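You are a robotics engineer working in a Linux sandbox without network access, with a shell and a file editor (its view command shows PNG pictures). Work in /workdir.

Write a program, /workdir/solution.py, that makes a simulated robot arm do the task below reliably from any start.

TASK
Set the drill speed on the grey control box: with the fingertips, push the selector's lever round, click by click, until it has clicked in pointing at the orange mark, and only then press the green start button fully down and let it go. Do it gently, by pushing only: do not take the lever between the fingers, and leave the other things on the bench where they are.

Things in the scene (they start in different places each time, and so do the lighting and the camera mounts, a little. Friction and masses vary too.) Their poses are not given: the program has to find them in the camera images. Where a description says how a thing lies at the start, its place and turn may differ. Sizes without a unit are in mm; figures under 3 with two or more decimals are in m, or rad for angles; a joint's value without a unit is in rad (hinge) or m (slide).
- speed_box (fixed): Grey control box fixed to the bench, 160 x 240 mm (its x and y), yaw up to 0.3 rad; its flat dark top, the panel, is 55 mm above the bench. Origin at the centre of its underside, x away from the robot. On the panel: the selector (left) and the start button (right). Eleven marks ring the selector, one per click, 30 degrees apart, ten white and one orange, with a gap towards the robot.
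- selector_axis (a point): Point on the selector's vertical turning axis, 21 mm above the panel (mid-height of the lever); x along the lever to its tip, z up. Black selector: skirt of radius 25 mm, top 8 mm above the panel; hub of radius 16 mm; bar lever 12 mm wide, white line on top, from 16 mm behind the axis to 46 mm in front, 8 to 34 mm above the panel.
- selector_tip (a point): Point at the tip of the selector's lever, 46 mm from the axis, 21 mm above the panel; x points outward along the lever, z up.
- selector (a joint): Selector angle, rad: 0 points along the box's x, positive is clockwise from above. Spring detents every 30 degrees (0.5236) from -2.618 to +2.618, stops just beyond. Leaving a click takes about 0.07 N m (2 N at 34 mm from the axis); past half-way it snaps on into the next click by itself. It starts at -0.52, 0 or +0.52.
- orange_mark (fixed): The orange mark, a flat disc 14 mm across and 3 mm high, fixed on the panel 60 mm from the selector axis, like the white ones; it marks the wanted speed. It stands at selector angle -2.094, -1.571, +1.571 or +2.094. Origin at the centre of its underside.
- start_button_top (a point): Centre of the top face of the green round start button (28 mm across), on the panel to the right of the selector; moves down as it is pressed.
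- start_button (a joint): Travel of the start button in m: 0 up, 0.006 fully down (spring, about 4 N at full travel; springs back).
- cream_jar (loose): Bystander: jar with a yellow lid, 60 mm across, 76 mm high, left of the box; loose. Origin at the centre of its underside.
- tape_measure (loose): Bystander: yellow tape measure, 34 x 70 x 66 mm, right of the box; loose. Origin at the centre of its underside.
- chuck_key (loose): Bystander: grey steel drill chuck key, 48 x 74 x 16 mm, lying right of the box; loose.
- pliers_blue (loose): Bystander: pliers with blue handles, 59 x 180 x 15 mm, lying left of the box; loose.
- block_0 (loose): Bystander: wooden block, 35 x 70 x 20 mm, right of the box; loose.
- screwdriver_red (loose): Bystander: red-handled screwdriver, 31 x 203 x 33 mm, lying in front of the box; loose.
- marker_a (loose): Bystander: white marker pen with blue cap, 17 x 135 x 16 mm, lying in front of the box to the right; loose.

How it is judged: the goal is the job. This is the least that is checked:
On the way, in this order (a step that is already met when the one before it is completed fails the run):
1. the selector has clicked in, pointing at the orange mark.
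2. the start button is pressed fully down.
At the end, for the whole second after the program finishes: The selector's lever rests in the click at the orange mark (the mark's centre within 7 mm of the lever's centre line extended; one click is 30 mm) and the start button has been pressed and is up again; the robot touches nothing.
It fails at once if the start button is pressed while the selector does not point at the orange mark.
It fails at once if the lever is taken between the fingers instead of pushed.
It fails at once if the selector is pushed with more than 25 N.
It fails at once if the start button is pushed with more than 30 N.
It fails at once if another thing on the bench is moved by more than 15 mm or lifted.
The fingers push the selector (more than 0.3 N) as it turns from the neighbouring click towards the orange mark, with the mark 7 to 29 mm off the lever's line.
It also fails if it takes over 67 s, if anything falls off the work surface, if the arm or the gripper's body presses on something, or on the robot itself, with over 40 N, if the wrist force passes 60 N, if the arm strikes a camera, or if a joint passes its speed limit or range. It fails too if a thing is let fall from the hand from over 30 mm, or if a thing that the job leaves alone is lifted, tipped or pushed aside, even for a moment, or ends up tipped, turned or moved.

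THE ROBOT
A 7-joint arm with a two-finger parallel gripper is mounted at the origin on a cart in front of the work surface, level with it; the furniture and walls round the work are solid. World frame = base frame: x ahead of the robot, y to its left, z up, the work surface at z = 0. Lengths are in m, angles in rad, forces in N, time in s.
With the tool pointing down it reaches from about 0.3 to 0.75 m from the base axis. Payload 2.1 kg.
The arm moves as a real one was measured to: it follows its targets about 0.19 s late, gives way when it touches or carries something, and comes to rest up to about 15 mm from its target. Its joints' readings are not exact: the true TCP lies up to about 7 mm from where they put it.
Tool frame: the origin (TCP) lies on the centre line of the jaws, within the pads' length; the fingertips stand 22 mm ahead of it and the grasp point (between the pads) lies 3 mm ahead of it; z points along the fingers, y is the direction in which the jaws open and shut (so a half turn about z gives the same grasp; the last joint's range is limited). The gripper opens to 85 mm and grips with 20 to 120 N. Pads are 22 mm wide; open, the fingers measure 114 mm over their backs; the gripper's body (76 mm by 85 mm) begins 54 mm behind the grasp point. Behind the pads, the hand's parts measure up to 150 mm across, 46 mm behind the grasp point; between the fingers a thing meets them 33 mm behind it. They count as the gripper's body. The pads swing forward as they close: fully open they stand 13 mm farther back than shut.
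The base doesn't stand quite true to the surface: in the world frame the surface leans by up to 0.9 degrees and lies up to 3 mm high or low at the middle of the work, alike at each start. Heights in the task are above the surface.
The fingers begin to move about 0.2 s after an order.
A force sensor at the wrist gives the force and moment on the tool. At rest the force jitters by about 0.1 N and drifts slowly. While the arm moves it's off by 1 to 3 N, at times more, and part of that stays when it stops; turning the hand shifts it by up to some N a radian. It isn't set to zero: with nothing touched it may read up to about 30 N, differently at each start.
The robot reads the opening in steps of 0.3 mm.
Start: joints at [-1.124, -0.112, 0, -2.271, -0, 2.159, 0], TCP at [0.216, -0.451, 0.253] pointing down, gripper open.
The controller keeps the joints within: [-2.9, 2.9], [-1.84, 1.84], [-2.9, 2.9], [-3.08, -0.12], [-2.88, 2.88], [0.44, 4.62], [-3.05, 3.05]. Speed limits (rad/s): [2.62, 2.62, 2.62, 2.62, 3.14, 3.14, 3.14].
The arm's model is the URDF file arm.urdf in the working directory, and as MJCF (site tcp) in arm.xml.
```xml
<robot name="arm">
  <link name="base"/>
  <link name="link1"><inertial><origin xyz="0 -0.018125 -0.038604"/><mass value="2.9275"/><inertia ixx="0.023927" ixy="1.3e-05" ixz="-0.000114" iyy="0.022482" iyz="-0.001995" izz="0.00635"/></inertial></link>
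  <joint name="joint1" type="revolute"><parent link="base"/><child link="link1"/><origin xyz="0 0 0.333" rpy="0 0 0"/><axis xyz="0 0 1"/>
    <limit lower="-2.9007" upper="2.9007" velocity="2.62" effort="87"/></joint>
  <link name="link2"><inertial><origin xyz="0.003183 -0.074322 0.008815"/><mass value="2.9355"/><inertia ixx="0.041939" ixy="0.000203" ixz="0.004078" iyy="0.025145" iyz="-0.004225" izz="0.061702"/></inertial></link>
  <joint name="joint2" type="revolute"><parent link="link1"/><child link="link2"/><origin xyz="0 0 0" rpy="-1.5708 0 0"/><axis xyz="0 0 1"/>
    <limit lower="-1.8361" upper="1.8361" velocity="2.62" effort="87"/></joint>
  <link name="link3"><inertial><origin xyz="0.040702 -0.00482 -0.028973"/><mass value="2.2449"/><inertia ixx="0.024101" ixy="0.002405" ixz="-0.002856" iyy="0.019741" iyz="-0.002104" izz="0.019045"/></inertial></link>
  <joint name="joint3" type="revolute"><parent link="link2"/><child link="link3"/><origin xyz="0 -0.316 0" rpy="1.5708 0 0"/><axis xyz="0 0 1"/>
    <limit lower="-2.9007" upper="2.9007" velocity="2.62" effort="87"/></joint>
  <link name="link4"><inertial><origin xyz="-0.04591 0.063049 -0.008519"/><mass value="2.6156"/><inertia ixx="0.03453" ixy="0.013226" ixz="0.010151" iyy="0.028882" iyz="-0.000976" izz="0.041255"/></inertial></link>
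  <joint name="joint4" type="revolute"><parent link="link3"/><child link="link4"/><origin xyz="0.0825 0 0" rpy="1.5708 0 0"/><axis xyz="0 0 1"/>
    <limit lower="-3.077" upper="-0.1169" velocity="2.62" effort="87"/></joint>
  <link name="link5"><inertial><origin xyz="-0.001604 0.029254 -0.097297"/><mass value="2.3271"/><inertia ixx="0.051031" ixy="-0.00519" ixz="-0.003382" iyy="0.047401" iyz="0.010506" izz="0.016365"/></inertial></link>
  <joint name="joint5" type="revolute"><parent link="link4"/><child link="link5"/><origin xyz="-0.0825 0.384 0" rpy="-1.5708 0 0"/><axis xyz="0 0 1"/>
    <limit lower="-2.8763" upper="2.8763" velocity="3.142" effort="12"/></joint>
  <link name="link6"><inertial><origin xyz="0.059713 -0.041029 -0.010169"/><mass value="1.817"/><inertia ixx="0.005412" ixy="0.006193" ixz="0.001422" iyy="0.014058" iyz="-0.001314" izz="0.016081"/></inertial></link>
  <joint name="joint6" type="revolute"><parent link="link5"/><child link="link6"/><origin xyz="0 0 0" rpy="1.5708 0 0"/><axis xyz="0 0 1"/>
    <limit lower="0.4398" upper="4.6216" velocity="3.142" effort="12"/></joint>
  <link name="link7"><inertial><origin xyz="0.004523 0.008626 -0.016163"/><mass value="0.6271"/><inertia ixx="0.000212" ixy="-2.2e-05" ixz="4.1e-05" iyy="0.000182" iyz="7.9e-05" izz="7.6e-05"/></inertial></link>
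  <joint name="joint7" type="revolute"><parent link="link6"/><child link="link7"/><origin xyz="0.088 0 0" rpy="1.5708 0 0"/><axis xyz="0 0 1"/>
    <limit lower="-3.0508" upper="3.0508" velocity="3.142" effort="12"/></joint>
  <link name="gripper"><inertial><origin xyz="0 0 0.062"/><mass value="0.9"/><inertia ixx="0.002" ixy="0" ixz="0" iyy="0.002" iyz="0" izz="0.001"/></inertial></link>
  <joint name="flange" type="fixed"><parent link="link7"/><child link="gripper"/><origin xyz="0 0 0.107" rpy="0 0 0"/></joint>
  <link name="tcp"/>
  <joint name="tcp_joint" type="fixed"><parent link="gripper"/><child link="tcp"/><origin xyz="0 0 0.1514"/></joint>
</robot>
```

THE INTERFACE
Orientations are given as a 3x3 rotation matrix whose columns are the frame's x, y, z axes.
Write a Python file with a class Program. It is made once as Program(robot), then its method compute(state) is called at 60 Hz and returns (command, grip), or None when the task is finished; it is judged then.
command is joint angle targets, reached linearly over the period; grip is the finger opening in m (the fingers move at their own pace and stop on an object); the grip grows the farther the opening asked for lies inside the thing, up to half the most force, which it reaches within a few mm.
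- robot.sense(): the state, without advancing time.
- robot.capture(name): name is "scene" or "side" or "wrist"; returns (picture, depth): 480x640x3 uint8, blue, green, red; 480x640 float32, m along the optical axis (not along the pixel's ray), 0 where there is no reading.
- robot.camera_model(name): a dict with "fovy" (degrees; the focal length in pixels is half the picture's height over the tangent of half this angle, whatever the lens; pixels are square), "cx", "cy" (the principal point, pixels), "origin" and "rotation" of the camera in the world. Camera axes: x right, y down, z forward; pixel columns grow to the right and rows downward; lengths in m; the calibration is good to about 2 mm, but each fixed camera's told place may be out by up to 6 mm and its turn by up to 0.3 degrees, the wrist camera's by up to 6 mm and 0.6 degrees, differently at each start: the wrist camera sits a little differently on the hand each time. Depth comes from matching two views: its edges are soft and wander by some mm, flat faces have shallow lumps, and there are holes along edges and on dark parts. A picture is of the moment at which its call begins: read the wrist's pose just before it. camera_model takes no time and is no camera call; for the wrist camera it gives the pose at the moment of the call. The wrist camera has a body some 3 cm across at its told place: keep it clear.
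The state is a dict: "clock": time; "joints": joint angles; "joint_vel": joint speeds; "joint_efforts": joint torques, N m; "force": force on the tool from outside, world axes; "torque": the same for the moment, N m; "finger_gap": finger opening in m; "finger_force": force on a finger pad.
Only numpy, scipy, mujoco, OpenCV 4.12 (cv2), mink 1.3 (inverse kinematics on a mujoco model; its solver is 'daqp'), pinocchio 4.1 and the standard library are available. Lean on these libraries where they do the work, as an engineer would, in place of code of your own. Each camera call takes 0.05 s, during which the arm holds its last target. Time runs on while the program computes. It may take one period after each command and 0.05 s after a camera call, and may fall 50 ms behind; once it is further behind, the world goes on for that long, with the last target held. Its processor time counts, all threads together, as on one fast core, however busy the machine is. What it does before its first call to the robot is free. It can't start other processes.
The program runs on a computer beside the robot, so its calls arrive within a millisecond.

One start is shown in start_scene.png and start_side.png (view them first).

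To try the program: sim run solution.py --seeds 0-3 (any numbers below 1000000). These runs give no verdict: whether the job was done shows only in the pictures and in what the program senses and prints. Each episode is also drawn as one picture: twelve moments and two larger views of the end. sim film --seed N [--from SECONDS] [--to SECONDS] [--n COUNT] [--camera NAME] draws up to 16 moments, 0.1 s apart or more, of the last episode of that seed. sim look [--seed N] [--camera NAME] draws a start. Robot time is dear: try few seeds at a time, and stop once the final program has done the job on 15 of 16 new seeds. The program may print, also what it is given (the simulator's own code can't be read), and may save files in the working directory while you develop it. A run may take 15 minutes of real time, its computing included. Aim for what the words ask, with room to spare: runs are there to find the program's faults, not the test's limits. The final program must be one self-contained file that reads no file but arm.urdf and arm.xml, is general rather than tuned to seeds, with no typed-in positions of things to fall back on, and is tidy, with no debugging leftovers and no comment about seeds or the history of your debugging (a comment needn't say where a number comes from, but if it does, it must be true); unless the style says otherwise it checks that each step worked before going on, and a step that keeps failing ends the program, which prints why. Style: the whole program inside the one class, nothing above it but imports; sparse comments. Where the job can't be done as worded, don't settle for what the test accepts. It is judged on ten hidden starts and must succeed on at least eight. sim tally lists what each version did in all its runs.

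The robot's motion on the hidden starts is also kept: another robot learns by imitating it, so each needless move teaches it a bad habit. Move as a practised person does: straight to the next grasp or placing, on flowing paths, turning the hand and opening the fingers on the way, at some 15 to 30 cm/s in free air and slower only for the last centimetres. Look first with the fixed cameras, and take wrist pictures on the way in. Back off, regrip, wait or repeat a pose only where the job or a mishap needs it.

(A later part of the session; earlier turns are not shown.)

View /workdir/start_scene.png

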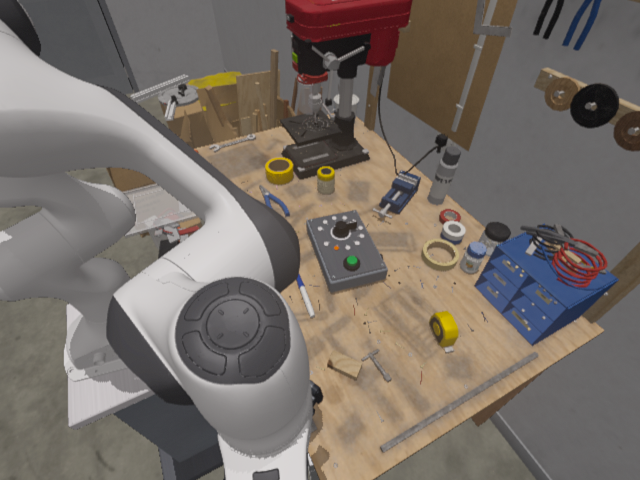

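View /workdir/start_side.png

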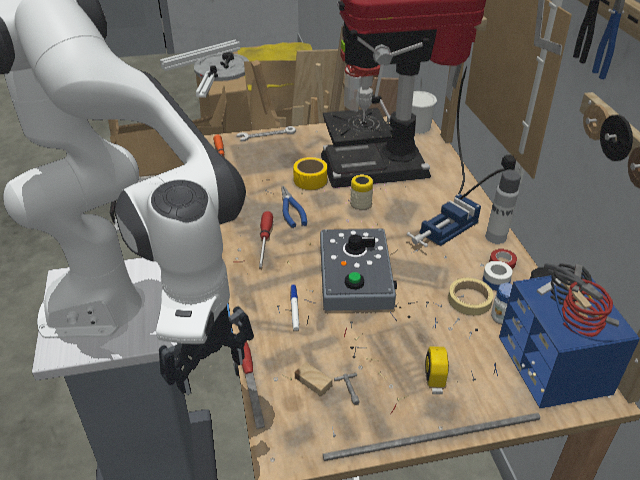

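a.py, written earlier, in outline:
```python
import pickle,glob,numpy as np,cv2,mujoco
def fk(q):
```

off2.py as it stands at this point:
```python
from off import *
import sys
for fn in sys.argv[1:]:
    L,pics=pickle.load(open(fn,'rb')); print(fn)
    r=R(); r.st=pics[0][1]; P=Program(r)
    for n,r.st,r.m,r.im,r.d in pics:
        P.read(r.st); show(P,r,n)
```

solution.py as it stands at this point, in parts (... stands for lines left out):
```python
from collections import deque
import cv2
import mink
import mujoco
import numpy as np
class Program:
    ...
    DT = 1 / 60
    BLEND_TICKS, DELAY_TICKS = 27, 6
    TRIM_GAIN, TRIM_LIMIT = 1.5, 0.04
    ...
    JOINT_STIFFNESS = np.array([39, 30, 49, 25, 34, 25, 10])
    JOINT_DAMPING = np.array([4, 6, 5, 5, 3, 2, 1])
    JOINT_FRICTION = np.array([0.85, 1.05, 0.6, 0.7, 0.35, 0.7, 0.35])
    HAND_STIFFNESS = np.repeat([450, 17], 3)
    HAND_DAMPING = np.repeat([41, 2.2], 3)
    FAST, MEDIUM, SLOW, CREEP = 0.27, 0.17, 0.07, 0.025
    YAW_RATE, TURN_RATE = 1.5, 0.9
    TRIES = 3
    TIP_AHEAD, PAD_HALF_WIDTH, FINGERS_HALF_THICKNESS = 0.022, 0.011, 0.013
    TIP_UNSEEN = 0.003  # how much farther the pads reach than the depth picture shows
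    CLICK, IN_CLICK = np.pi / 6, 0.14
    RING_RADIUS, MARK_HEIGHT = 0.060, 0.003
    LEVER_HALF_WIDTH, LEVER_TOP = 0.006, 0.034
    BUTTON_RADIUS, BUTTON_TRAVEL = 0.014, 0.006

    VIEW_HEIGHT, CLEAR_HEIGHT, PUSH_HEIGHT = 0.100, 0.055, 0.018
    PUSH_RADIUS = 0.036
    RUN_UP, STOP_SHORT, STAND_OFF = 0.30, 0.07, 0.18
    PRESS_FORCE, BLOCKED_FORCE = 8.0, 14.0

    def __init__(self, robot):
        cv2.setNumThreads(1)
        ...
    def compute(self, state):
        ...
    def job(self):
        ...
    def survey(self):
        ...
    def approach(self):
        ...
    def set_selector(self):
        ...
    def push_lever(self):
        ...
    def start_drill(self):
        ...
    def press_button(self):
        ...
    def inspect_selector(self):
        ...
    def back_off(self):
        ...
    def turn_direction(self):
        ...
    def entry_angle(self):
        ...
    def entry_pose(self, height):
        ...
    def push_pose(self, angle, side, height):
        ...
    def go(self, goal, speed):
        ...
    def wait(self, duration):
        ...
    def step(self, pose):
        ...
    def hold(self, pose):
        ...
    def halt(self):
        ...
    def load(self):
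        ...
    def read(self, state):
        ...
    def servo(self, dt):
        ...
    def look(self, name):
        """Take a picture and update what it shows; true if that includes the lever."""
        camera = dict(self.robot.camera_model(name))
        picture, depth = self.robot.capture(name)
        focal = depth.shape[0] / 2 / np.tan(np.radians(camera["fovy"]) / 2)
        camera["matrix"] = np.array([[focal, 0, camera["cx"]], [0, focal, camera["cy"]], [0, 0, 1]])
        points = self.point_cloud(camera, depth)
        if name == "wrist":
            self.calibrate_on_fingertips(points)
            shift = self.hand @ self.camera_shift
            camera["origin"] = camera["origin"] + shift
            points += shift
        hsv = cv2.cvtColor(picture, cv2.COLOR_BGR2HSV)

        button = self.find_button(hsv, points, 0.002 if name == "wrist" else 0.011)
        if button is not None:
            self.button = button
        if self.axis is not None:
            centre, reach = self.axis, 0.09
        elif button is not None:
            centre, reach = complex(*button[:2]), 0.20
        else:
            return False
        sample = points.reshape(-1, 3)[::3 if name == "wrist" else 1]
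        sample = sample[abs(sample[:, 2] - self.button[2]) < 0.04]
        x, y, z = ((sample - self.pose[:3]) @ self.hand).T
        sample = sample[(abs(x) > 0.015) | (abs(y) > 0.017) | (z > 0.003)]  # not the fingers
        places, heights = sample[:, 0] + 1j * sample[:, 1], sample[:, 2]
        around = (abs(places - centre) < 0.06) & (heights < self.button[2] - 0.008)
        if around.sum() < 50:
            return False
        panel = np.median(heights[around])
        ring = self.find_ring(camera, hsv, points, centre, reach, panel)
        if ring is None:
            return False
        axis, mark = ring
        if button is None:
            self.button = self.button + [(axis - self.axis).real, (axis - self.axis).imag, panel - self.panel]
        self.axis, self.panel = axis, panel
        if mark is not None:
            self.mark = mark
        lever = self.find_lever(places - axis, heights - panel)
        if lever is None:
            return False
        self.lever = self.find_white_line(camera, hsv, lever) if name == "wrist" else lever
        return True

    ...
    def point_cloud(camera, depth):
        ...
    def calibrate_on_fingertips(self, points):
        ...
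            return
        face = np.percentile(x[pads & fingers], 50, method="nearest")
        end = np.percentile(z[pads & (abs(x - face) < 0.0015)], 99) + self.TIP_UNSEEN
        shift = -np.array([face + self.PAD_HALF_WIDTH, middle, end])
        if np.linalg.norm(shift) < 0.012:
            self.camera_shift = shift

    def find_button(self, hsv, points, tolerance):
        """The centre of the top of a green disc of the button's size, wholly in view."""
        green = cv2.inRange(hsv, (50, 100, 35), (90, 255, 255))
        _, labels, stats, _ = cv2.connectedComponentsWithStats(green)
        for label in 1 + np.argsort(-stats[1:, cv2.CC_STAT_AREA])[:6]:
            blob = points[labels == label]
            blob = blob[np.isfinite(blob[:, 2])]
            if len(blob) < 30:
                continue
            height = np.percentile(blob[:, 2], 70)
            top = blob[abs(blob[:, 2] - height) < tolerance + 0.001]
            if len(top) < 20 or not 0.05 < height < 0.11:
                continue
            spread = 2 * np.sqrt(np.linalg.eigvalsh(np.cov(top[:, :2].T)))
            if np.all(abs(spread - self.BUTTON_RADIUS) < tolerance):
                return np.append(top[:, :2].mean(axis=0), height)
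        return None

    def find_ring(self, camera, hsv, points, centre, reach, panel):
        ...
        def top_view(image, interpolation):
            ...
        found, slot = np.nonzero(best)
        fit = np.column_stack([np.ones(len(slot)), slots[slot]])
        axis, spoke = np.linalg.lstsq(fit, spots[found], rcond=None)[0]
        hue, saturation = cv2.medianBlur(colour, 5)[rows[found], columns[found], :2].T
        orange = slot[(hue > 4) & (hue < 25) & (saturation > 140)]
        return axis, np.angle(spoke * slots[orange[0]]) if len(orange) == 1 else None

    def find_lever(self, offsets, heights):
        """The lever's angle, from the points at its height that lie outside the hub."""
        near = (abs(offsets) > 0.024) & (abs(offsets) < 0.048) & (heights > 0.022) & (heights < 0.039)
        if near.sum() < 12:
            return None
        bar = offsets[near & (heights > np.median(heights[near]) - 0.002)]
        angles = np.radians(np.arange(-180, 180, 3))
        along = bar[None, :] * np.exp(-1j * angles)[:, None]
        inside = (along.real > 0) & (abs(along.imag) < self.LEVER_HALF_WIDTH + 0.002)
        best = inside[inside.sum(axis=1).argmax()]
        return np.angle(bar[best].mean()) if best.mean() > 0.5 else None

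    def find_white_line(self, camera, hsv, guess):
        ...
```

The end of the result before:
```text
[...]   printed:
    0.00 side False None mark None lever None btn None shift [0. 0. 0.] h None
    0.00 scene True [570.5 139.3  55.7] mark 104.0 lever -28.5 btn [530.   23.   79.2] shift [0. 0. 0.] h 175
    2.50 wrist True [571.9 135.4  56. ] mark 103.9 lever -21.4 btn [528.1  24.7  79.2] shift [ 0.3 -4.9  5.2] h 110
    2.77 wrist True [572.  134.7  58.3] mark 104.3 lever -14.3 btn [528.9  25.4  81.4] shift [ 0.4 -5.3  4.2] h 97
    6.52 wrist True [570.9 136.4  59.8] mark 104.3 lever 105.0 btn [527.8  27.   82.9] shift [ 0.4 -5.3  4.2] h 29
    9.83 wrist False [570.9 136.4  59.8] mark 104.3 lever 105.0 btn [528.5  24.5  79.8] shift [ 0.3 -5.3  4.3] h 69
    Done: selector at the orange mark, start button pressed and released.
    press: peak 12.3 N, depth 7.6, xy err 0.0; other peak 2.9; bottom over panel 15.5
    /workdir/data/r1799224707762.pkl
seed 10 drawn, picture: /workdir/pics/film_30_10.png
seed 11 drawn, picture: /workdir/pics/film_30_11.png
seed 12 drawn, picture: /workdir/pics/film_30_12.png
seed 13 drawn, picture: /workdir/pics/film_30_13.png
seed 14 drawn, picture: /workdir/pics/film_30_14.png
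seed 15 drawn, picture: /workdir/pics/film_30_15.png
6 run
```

```bash
cd /workdir; python - <<'E'
import pickle,numpy as np,cv2
from a import cloud
np.set_printoptions(precision=3,suppress=True)
D=pickle.load(open('data/s1799224614510.pkl','rb'))
for n in ['side','scene']:
    m,im,d=D[n]; P=cloud(m,d)[d>0]
    for z in np.arange(.1,.7,.05):
        Q=P[(P[:,2]>z)&(P[:,2]<z+.05)&(P[:,0]>.45)&(P[:,0]<.9)&(P[:,1]>.1)]
        if len(Q)>20: r=np.linalg.norm(Q[:,:2]-[.64,.21],axis=1); k=np.argsort(r)[3]; print(n,round(z,2),Q[k],r[k].round(3))
rows=[]
for f in ['r1799224688524','r1799224707762']:
    _,pics=pickle.load(open('data/%s.pkl'%f,'rb')); W=[p for p in pics if p[0]=='wrist']
    z=cv2.applyColorMap(np.clip((W[0][4]-.12)/.2*255,0,255).astype('u1'),2); z[W[0][4]==0]=0
    rows.append(np.hstack([W[0][3],z,W[1][3]]))
cv2.imwrite('o.png',np.vstack(rows))
n,st,m,im,d=pics[0]; P=cloud(m,d); P[d==0]=np.nan
g=cv2.inRange(cv2.cvtColor(im,cv2.COLOR_BGR2HSV),(50,100,35),(90,255,255)); c,l,st,ce=cv2.connectedComponentsWithStats(g)
for k in 1+np.argsort(-st[1:,4])[:3]:
    b=P[l==k]; b=b[np.isfinite(b[:,2])]; print(st[k],len(b),np.percentile(b,[5,50,70,95],axis=0), 2*np.sqrt(np.linalg.eigvalsh(np.cov(b[:,:2].T))))
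E
```

View /workdir/o.png

View /workdir/pics/film_30_12.png

```text
side 0.1 [0.633 0.363 0.144] 0.153
side 0.15 [0.625 0.366 0.152] 0.157
side 0.2 [0.668 0.408 0.245] 0.2
side 0.25 [0.705 0.377 0.262] 0.18
side 0.3 [0.689 0.398 0.35 ] 0.194
side 0.35 [0.706 0.36  0.375] 0.164
side 0.4 [0.638 0.353 0.443] 0.143
side 0.45 [0.667 0.351 0.452] 0.143
side 0.5 [0.657 0.35  0.515] 0.141
scene 0.1 [0.656 0.35  0.144] 0.141
scene 0.15 [0.622 0.354 0.15 ] 0.145
scene 0.2 [0.666 0.392 0.23 ] 0.184
scene 0.25 [0.665 0.391 0.292] 0.183
scene 0.3 [0.678 0.389 0.341] 0.183
scene 0.35 [0.707 0.345 0.369] 0.151
scene 0.4 [0.644 0.339 0.438] 0.129
scene 0.45 [0.668 0.337 0.499] 0.13
scene 0.5 [0.661 0.34  0.501] 0.131
[315 235  12  11 107] 106 [[0.514 0.017 0.061]
 [0.526 0.03  0.069]
 [0.532 0.041 0.071]
 [0.54  0.058 0.076]] [0.015 0.029]
[209 347   1   1   1] 1 [[ 0.232 -0.453  0.319]
 [ 0.232 -0.453  0.319]
 [ 0.232 -0.453  0.319]
 [ 0.232 -0.453  0.319]] [nan nan]
<stdin>:19: RuntimeWarning: Degrees of freedom <= 0 for slice
numpy/lib/_function_base_impl.py:2914: RuntimeWarning: divide by zero encountered in divide
  c *= np.true_divide(1, fact)
numpy/lib/_function_base_impl.py:2914: RuntimeWarning: invalid value encountered in multiply
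  c *= np.true_divide(1, fact)
```

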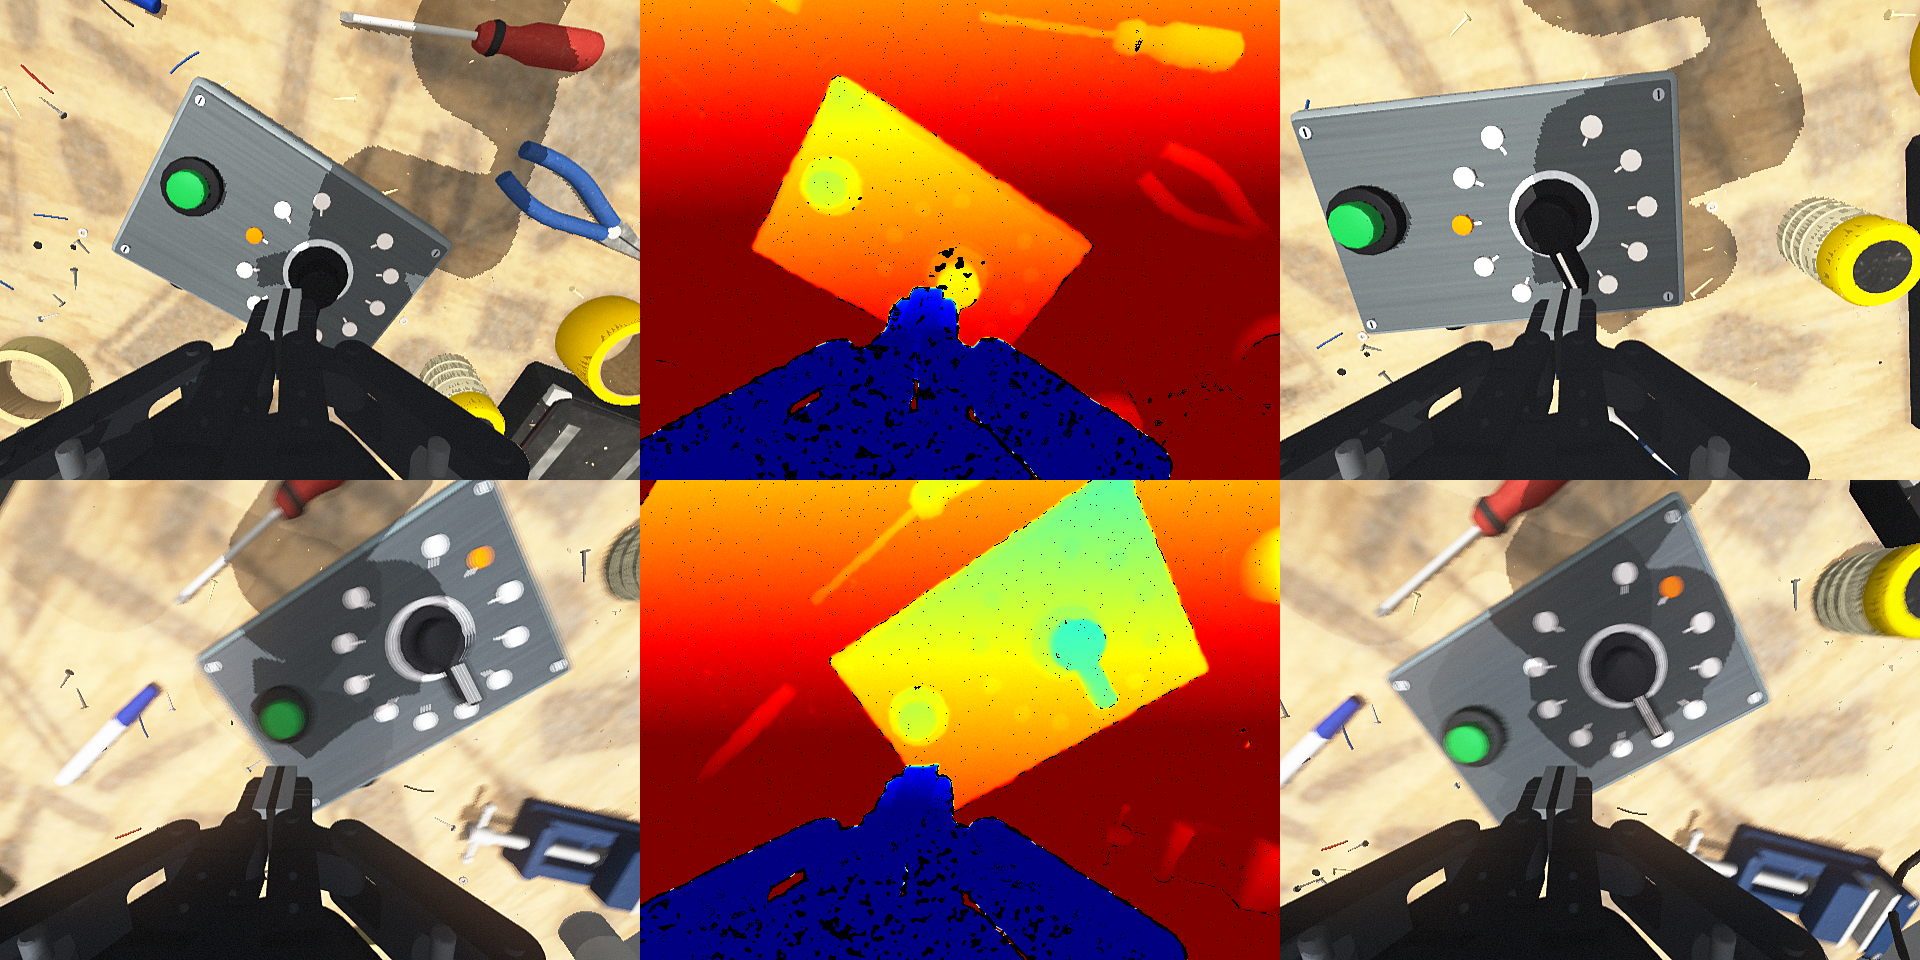

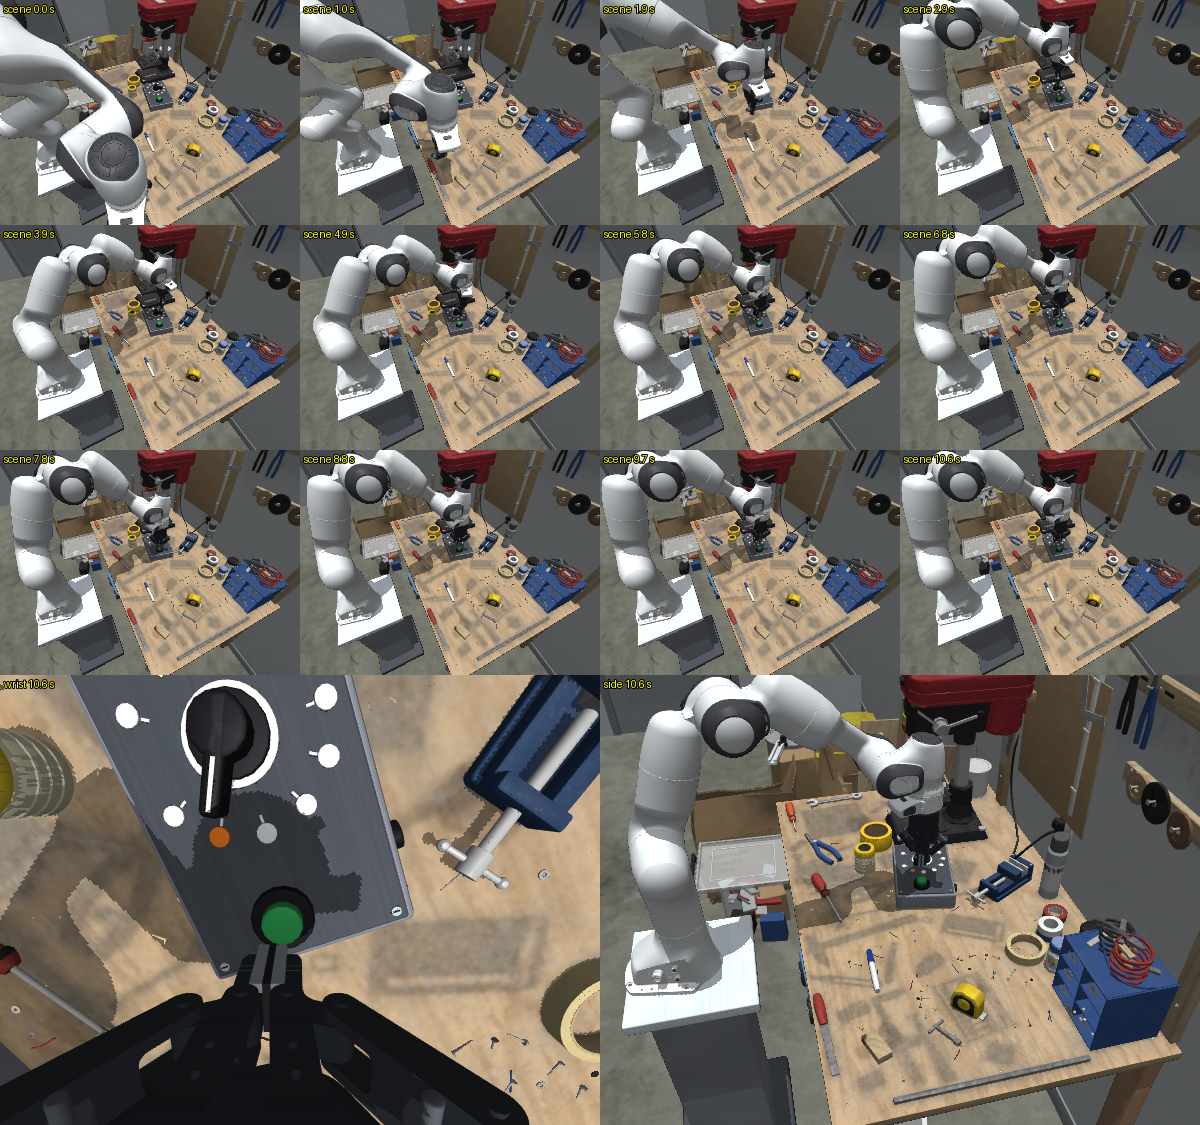

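```bash
cd /workdir; python - <<'E'
s=open('solution.py').read()
def rep(a,b):
    global s
    assert a in s,a
    s=s.replace(a,b)
rep('self.find_button(hsv, points, 0.002 if name == "wrist" else 0.011)','self.find_button(hsv, points, close_up)')
rep('def find_button(self, hsv, points, tolerance):','def find_button(self, hsv, points, close_up):')
rep('''"""The centre of the top of a green disc of the button's size, wholly in view."""''','''"""The centre of the green button's top; from close up, only if the whole disc is in view."""''')
rep("< tolerance + 0.001]","< (0.003 if close_up else 0.010)]")
rep("if np.all(abs(spread - self.BUTTON_RADIUS) < tolerance):","if not close_up or np.all(abs(spread - self.BUTTON_RADIUS) < 0.002):")
rep('''        if name == "wrist":
''','''        close_up = name == "wrist"
        if close_up:
''')
rep('''        sample = points.reshape(-1, 3)[::3 if name == "wrist" else 1]
''','''        stride = 3 if close_up else 1
        sample = points.reshape(-1, 3)[::stride]
''')
rep('lever) if name == "wrist" else','lever) if close_up else')
rep('''        lever = self.find_lever(places - axis, heights - panel)
''','''        distance = np.linalg.norm(camera["origin"] - [axis.real, axis.imag, panel + self.LEVER_TOP])
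        lever = self.find_lever(places - axis, heights - panel, stride * (distance / focal) ** 2)
''')
rep("def find_lever(self, offsets, heights):","def find_lever(self, offsets, heights, point_area):")
rep("        return np.angle(bar[best].mean()) if best.mean() > 0.5 else None","        print('   area',round(best.sum()*point_area*1e6),round(best.mean(),2),end='')\n        return np.angle(bar[best].mean()) if best.mean() > 0.5 and best.sum() * point_area > 30e-6 else None")
rep("0.100, 0.055, 0.018","0.120, 0.055, 0.018")
open('solution.py','w').write(s)
E
OMP_NUM_THREADS=1 python off2.py data/r17992244* data/r17992246* data/r17992247* | sed 's/btn.*//; s/\[.*\]//'; sed -i "/print('   area'/d" solution.py; time sim look --seed 100 --camera side
```

```text
data/r1799224493658.pkl
   area 145 0.83  side True  mark -106.5 lever -41.0 
   area 143 1.0  wrist True  mark -106.3 lever -30.7 
   area 144 1.0  wrist True  mark -106.8 lever -29.8 
   area 51 1.0  wrist True  mark -106.8 lever -107.6 
   area 247 1.0  wrist True  mark -106.0 lever -104.4 
data/r1799224495191.pkl
   area 95 0.95  side True  mark 135.4 lever 14.1 
   area 176 1.0  wrist True  mark 135.5 lever 16.4 
   area 155 1.0  wrist True  mark 135.4 lever 16.3 
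   area 64 1.0  wrist True  mark 135.4 lever 137.6 
  wrist False  mark 135.4 lever 137.6 
data/r1799224496982.pkl
   area 154 0.97  side True  mark -87.1 lever 30.3 
   area 163 1.0  scene True  mark -87.1 lever 29.4 
  wrist False  mark -87.7 lever 29.4 
   area 159 1.0  wrist True  mark -87.7 lever 33.0 
   area 57 1.0  wrist True  mark -87.7 lever -88.9 
   area 202 1.0  wrist True  mark -87.7 lever -86.8 
data/r1799224497746.pkl
   area 186 0.86  side True  mark None lever -52.9 
   area 134 1.0  scene True  mark 75.9 lever -44.3 
   area 227 1.0  wrist True  mark 75.4 lever -45.0 
   area 150 1.0  wrist True  mark 75.3 lever -45.1 
   area 65 1.0  wrist True  mark 75.3 lever 76.8 
  wrist False  mark 75.3 lever 76.8 
data/r1799224687034.pkl
   area 124 0.9  side True  mark -130.5 lever -42.1 
   area 175 1.0  wrist True  mark -131.8 lever -40.6 
   area 144 0.99  wrist True  mark -131.8 lever -41.5 
   area 155 1.0  wrist True  mark -131.8 lever -131.9 
   area 267 1.0  wrist True  mark -131.2 lever -132.2 
data/r1799224687800.pkl
   area 165 0.79  side True  mark -105.8 lever -17.8 
   area 153 0.98  wrist True  mark -106.3 lever -16.3 
   area 152 1.0  wrist True  mark -106.3 lever -16.8 
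   area 122 1.0  wrist True  mark -106.3 lever -108.2 
   area 250 1.0  wrist True  mark -105.2 lever -105.7 
data/r1799224688355.pkl
   area 170 0.89  side True  mark 81.7 lever -42.4 
   area 192 1.0  wrist True  mark 81.4 lever -38.3 
   area 156 1.0  wrist True  mark 81.4 lever -39.0 
   area 109 1.0  wrist True  mark 81.4 lever 81.7 
  wrist False  mark 81.4 lever 81.7 
data/r1799224688524.pkl
   area 124 0.67  side True  mark -102.0 lever 15.1 
   area 13 0.8  wrist False  mark -102.0 lever 15.1 
   area 118 1.0  wrist True  mark -102.0 lever 5.7 
   area 125 1.0  wrist True  mark -102.0 lever -102.9 
   area 206 1.0  wrist True  mark -102.1 lever -101.5 
data/r1799224702537.pkl
   area 159 0.87  side True  mark -77.3 lever 8.1 
   area 133 0.99  wrist True  mark -78.0 lever 13.7 
   area 165 0.99  wrist True  mark -77.8 lever 12.5 
   area 129 1.0  wrist True  mark -77.8 lever -77.9 
   area 230 1.0  wrist True  mark -77.8 lever -77.6 
data/r1799224707762.pkl
   area 188 0.58  side True  mark 104.4 lever -30.7 
   area 168 0.9  scene True  mark 104.3 lever -18.5 
   area 196 1.0  wrist True  mark 104.0 lever -21.3 
   area 155 1.0  wrist True  mark 104.3 lever -14.2 
   area 131 1.0  wrist True  mark 104.3 lever 104.4 
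  wrist False  mark 104.3 lever 104.4 
picture: /workdir/pics/look_1.png

real	0m3.301s
user	0m0.017s
sys	0m0.017s
```

```bash
cd /workdir; mkdir -p looks; for s in $(seq 100 219); do p=$(sim look --seed $s --camera side | sed 's/picture: //'); cp $p looks/$s.png; done
python - <<'E'
import cv2,numpy as np,glob
R=[]
for s in range(100,220):
    im=cv2.imread(f'looks/{s}.png'); im=cv2.resize(im,(640,480)); h=cv2.cvtColor(im,cv2.COLOR_BGR2HSV)
    g=cv2.inRange(h,(50,100,35),(90,255,255)); g[:150]=0; v,u=np.nonzero(g)
    R.append((np.median(v),np.median(u),s,im))
R.sort(key=lambda r:r[0]); print([(r[2],r[1],r[0]) for r in R[:24]]); print([(r[2],r[1],r[0]) for r in R[-8:]]); print(sorted([(r[1],r[0],r[2]) for r in R])[:6],sorted([(r[1],r[0],r[2]) for r in R])[-6:])
T=[cv2.putText(cv2.resize(r[3][110:270,250:420],None,fx=1.8,fy=1.8),str(r[2]),(5,25),0,.9,(0,255,255),2) for r in R[:24]]
cv2.imwrite('o.png',np.vstack([np.hstack(T[i:i+6]) for i in range(0,24,6)]))
E
```

View /workdir/o.png

```text
[(105, np.float64(310.0), np.float64(219.0)), (167, np.float64(336.0), np.float64(220.0)), (154, np.float64(336.0), np.float64(221.0)), (210, np.float64(330.0), np.float64(223.0)), (174, np.float64(320.0), np.float64(226.0)), (183, np.float64(325.0), np.float64(227.0)), (175, np.float64(330.0), np.float64(228.0)), (140, np.float64(342.0), np.float64(230.0)), (155, np.float64(349.0), np.float64(231.0)), (112, np.float64(296.0), np.float64(233.0)), (158, np.float64(311.0), np.float64(233.0)), (194, np.float64(334.0), np.float64(233.0)), (216, np.float64(335.5), np.float64(234.0)), (124, np.float64(377.0), np.float64(235.0)), (192, np.float64(354.0), np.float64(235.0)), (141, np.float64(315.0), np.float64(237.0)), (165, np.float64(334.0), np.float64(237.0)), (198, np.float64(375.0), np.float64(237.0)), (109, np.float64(309.0), np.float64(238.0)), (118, np.float64(335.0), np.float64(238.0)), (125, np.float64(314.0), np.float64(238.0)), (179, np.float64(323.0), np.float64(238.0)),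 (128, np.float64(308.0), np.float64(240.0)), (186, np.float64(327.0), np.float64(240.0))]
[(117, np.float64(369.0), np.float64(303.0)), (215, np.float64(343.0), np.float64(304.0)), (152, np.float64(357.0), np.float64(306.0)), (127, np.float64(357.0), np.float64(307.0)), (178, np.float64(373.0), np.float64(307.0)), (114, np.float64(403.0), np.float64(311.0)), (189, np.float64(349.0), np.float64(313.0)), (168, np.float64(349.0), np.float64(325.0))]
[(np.float64(292.0), np.float64(275.0), 171), (np.float64(296.0), np.float64(233.0), 112), (np.float64(299.0), np.float64(244.0), 104), (np.float64(301.0), np.float64(251.0), 177), (np.float64(303.0), np.float64(254.0), 108), (np.float64(303.0), np.float64(283.0), 166)] [(np.float64(386.0), np.float64(291.0), 173), (np.float64(386.0), np.float64(291.0), 214), (np.float64(389.0), np.float64(268.0), 188), (np.float64(393.0), np.float64(289.0), 145), (np.float64(403.0), np.float64(311.0), 114), (np.float64(405.0), np.float64(299.0), 219)]
```

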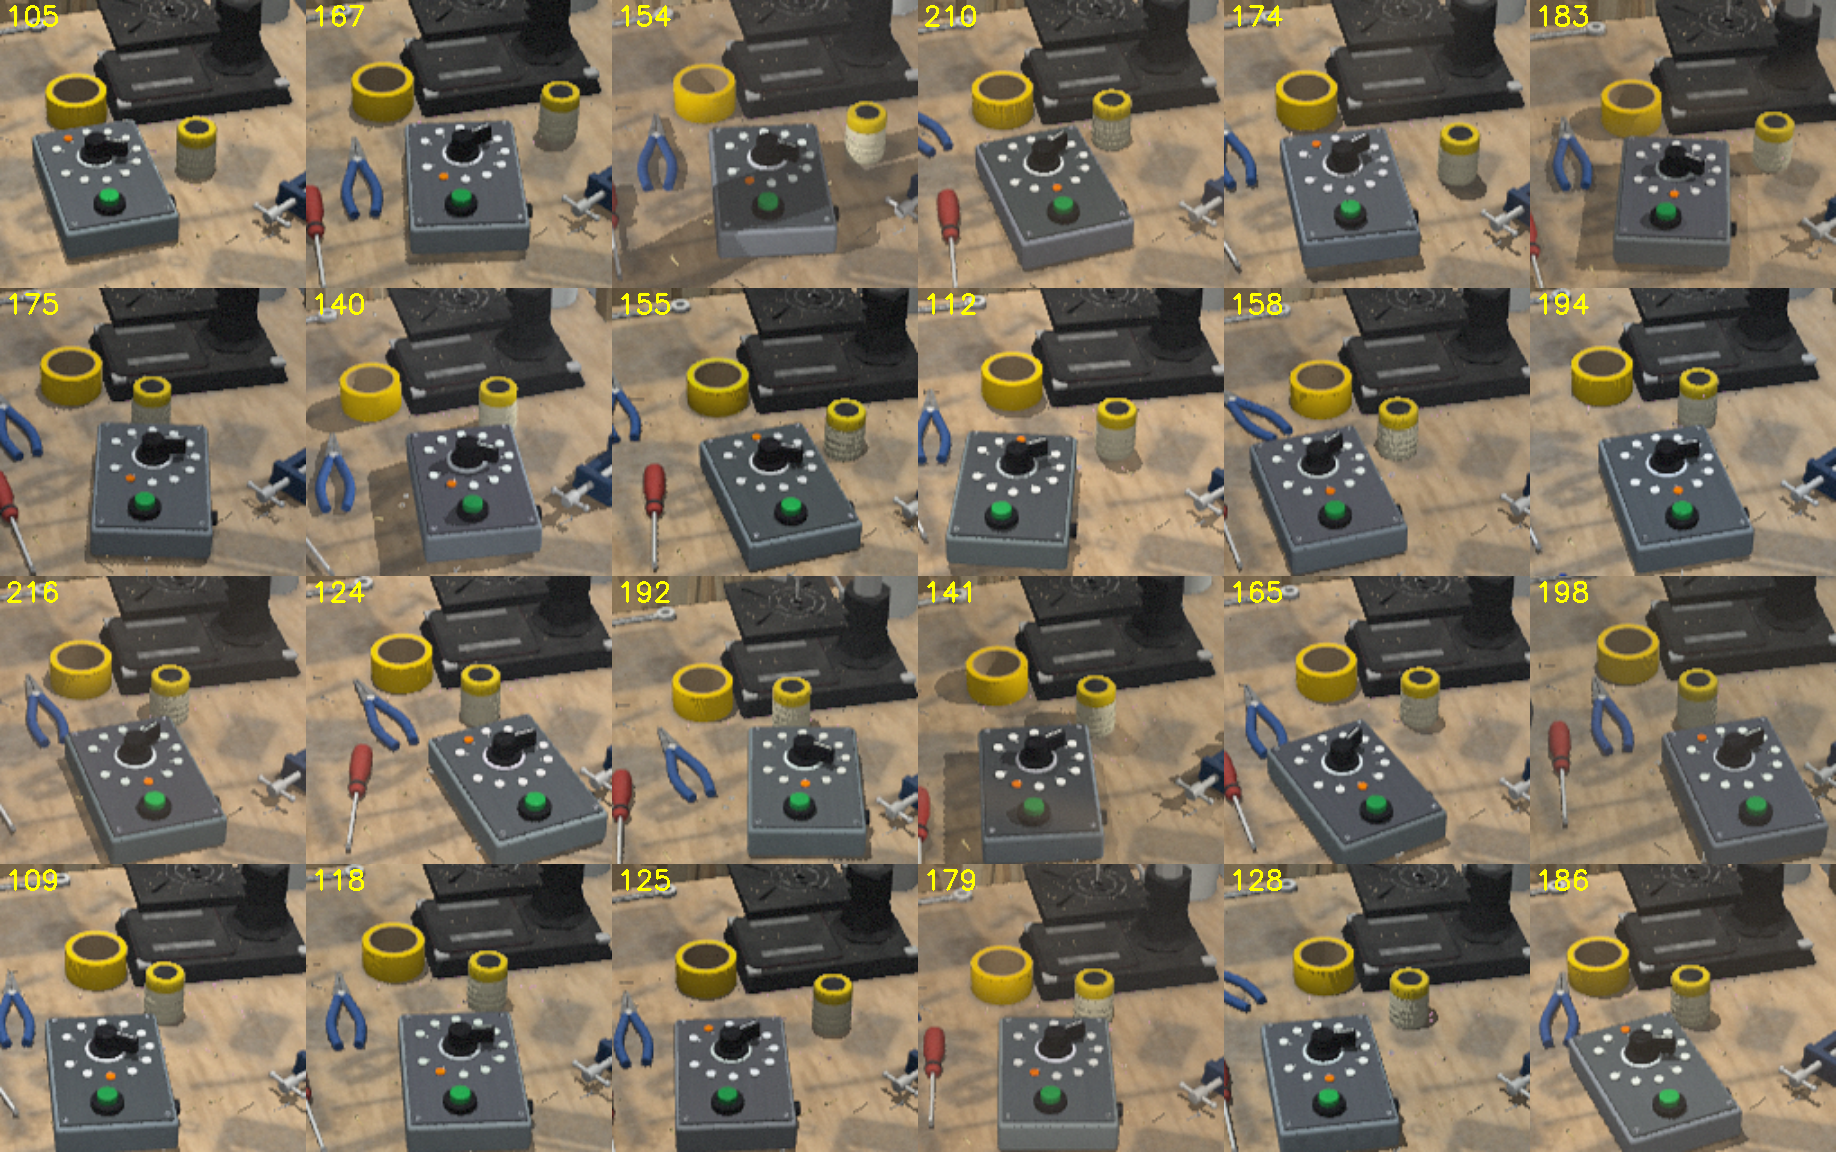

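```bash
cd /workdir; sh mkdbg.sh; sim run dbg.py --seeds 105,174,155,124,112,165,219 | sed 's/btn.*shift/shift/'
```

```text
seed 105: ran (11.95 s)
  peaks (forces smoothed over 0.04 s; joint_speed as a share of its limit): {'wrist_N': 10.2, 'joint_speed': 0.29}
  printed:
    0.00 side True [536.5 214.2  50. ] mark 120.2 lever -36.6 shift [0. 0. 0.] h 181
    2.63 wrist True [533.9 209.7  59.3] mark 120.6 lever -29.1 shift [0.6 5.2 1.4] h 119
    2.97 wrist True [534.5 209.   60.2] mark 120.6 lever -29.9 shift [0.6 5.6 1.5] h 103
    7.27 wrist True [536.2 210.6  61.1] mark 120.6 lever 121.6 shift [0.6 5.6 1.5] h 28
    10.60 wrist False [536.2 210.6  61.1] mark 120.6 lever 121.6 shift [0.6 5.  0.9] h 68
    Done: selector at the orange mark, start button pressed and released.
    press: peak 12.0 N, depth 7.6, xy err 0.1; other peak 3.7; bottom over panel 14.7
    /workdir/data/r1799225165409.pkl
seed 174: ran (10.88 s)
  peaks (forces smoothed over 0.04 s; joint_speed as a share of its limit): {'wrist_N': 10.04, 'joint_speed': 0.28}
  printed:
    0.00 side True [545.1 191.1  55.6] mark 117.1 lever 20.9 shift [0. 0. 0.] h 175
    2.70 wrist True [556.6 184.8  57.9] mark 116.8 lever 26.7 shift [ 4.  -0.1  1.1] h 125
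    3.08 wrist True [557.3 185.7  59.5] mark 116.8 lever 26.5 shift [ 4.  -0.3  1.3] h 103
    6.22 wrist True [557.1 188.9  60.2] mark 116.8 lever 118.8 shift [ 4.  -0.3  1.3] h 29
    9.53 wrist False [557.1 188.9  60.2] mark 116.8 lever 118.8 shift [ 3.9 -0.2  0.7] h 69
    Done: selector at the orange mark, start button pressed and released.
    press: peak 11.9 N, depth 7.6, xy err 0.1; other peak 3.2; bottom over panel 15.7
    /workdir/data/r1799225160914.pkl
seed 155: ran (11.27 s)
  peaks (forces smoothed over 0.04 s; joint_speed as a share of its limit): {'wrist_N': 9.77, 'joint_speed': 0.29}
  printed:
    0.00 side True [569.7 164.1  62. ] mark 94.9 lever -28.0 shift [0. 0. 0.] h 169
    2.53 wrist True [571.7 153.8  59. ] mark 94.6 lever -24.4 shift [-2.6 -0.2 -4.7] h 130
    2.95 wrist True [572.  154.4  58.5] mark 94.8 lever -25.3 shift [-2.6 -0.2 -3. ] h 105
    6.65 wrist True [571.3 157.4  59.5] mark 94.8 lever 95.4 shift [-2.6 -0.2 -3. ] h 30
    9.92 wrist False [571.3 157.4  59.5] mark 94.8 lever 95.4 shift [-2.7 -0.6 -5. ] h 69
    Done: selector at the orange mark, start button pressed and released.
    press: peak 11.8 N, depth 6.7, xy err 0.4; other peak 3.0; bottom over panel 16.5
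    /workdir/data/r1799225162098.pkl
seed 124: ran (11.28 s)
  peaks (forces smoothed over 0.04 s; joint_speed as a share of its limit): {'wrist_N': 9.22, 'joint_speed': 0.28}
  printed:
    0.00 side True [616.8 106.3  53.7] mark 128.2 lever 14.0 shift [0. 0. 0.] h 177
    2.57 wrist True [621.9  94.5  58.8] mark 128.9 lever 9.2 shift [-4.6  0.8 -1.9] h 123
    2.93 wrist True [622.9  94.5  58.9] mark 128.9 lever 8.9 shift [-4.5  0.5 -0.6] h 104
    6.63 wrist True [624.8  96.   60. ] mark 128.9 lever 129.3 shift [-4.5  0.5 -0.6] h 28
    9.93 wrist False [624.8  96.   60. ] mark 128.9 lever 129.3 shift [-4.4  0.2 -1.6] h 68
    Done: selector at the orange mark, start button pressed and released.
    press: peak 10.5 N, depth 6.3, xy err 0.4; other peak 3.7; bottom over panel 16.4
    /workdir/data/r1799225161886.pkl
seed 112: ran (10.0 s)
  peaks (forces smoothed over 0.04 s; joint_speed as a share of its limit): {'wrist_N': 11.47, 'joint_speed': 0.28}
  printed:
    0.00 side True [502.2 133.3  62.6] mark None lever 6.9 shift [0. 0. 0.] h 168
    0.00 scene True [503.1 145.   55.5] mark 73.7 lever 12.4 shift [0. 0. 0.] h 175
    2.48 wrist True [502.2 143.4  56.6] mark 73.3 lever 15.4 shift [0.1 3.4 2.2] h 127
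    2.87 wrist True [502.  141.5  58.8] mark 73.3 lever 14.3 shift [0.  3.6 1.1] h 104
    5.42 wrist True [503.1 142.7  59.7] mark 73.3 lever 74.3 shift [0.  3.6 1.1] h 28
    8.65 wrist False [503.1 142.7  59.7] mark 73.3 lever 74.3 shift [0.1 3.7 1.2] h 68
    Done: selector at the orange mark, start button pressed and released.
    press: peak 13.3 N, depth 7.4, xy err 0.4; other peak 3.3; bottom over panel 14.9
    /workdir/data/r1799225179339.pkl
seed 165: ran (10.9 s)
  peaks (forces smoothed over 0.04 s; joint_speed as a share of its limit): {'wrist_N': 10.53, 'joint_speed': 0.29}
  printed:
    0.00 side True [513.5 136.1  56.3] mark -74.7 lever 50.2 shift [0. 0. 0.] h 174
    2.58 wrist False [512.6 129.8  59.1] mark -75.2 lever 50.2 shift [ 1.3 -0.8 -2.4] h 125
    2.97 wrist True [513.3 129.7  58.9] mark -75.1 lever 44.6 shift [ 1.3 -0.4 -1.5] h 105
    6.72 wrist True [513.5 130.3  58.1] mark -75.1 lever -76.5 shift [ 1.3 -0.4 -1.5] h 32
    9.55 wrist True [513.3 129.7  56.9] mark -75.0 lever -75.4 shift [ 1.2 -1.1 -1. ] h 69
    Done: selector at the orange mark, start button pressed and released.
    press: peak 12.3 N, depth 4.5, xy err 0.5; other peak 3.6; bottom over panel 17.2
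    /workdir/data/r1799225179709.pkl
seed 219: ran (10.75 s)
  peaks (forces smoothed over 0.04 s; joint_speed as a share of its limit): {'wrist_N': 8.89, 'joint_speed': 0.29}
  printed:
    0.00 side True [616.8 -90.8  50.4] mark 136.7 lever 12.9 shift [0. 0. 0.] h 180
    2.07 wrist True [613.5 -98.2  57.9] mark 136.4 lever 17.3 shift [0.2 1.3 2.1] h 122
    2.42 wrist True [613.3 -97.7  58.5] mark 136.1 lever 16.7 shift [0.2 1.2 2.6] h 104
    6.12 wrist True [614.1 -96.5  58.9] mark 136.1 lever 136.6 shift [0.2 1.2 2.6] h 29
    9.40 wrist False [614.1 -96.5  58.9] mark 136.1 lever 136.6 shift [0.  0.7 0.8] h 68
    Done: selector at the orange mark, start button pressed and released.
    press: peak 10.3 N, depth 6.3, xy err 0.8; other peak 4.6; bottom over panel 16.6
    /workdir/data/r1799225178466.pkl
seed 105 drawn, picture: /workdir/pics/film_37_105.png
seed 112 drawn, picture: /workdir/pics/film_37_112.png
seed 124 drawn, picture: /workdir/pics/film_37_124.png
seed 155 drawn, picture: /workdir/pics/film_37_155.png
seed 165 drawn, picture: /workdir/pics/film_37_165.png
seed 174 drawn, picture: /workdir/pics/film_37_174.png
seed 219 drawn, picture: /workdir/pics/film_37_219.png
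7 run
```

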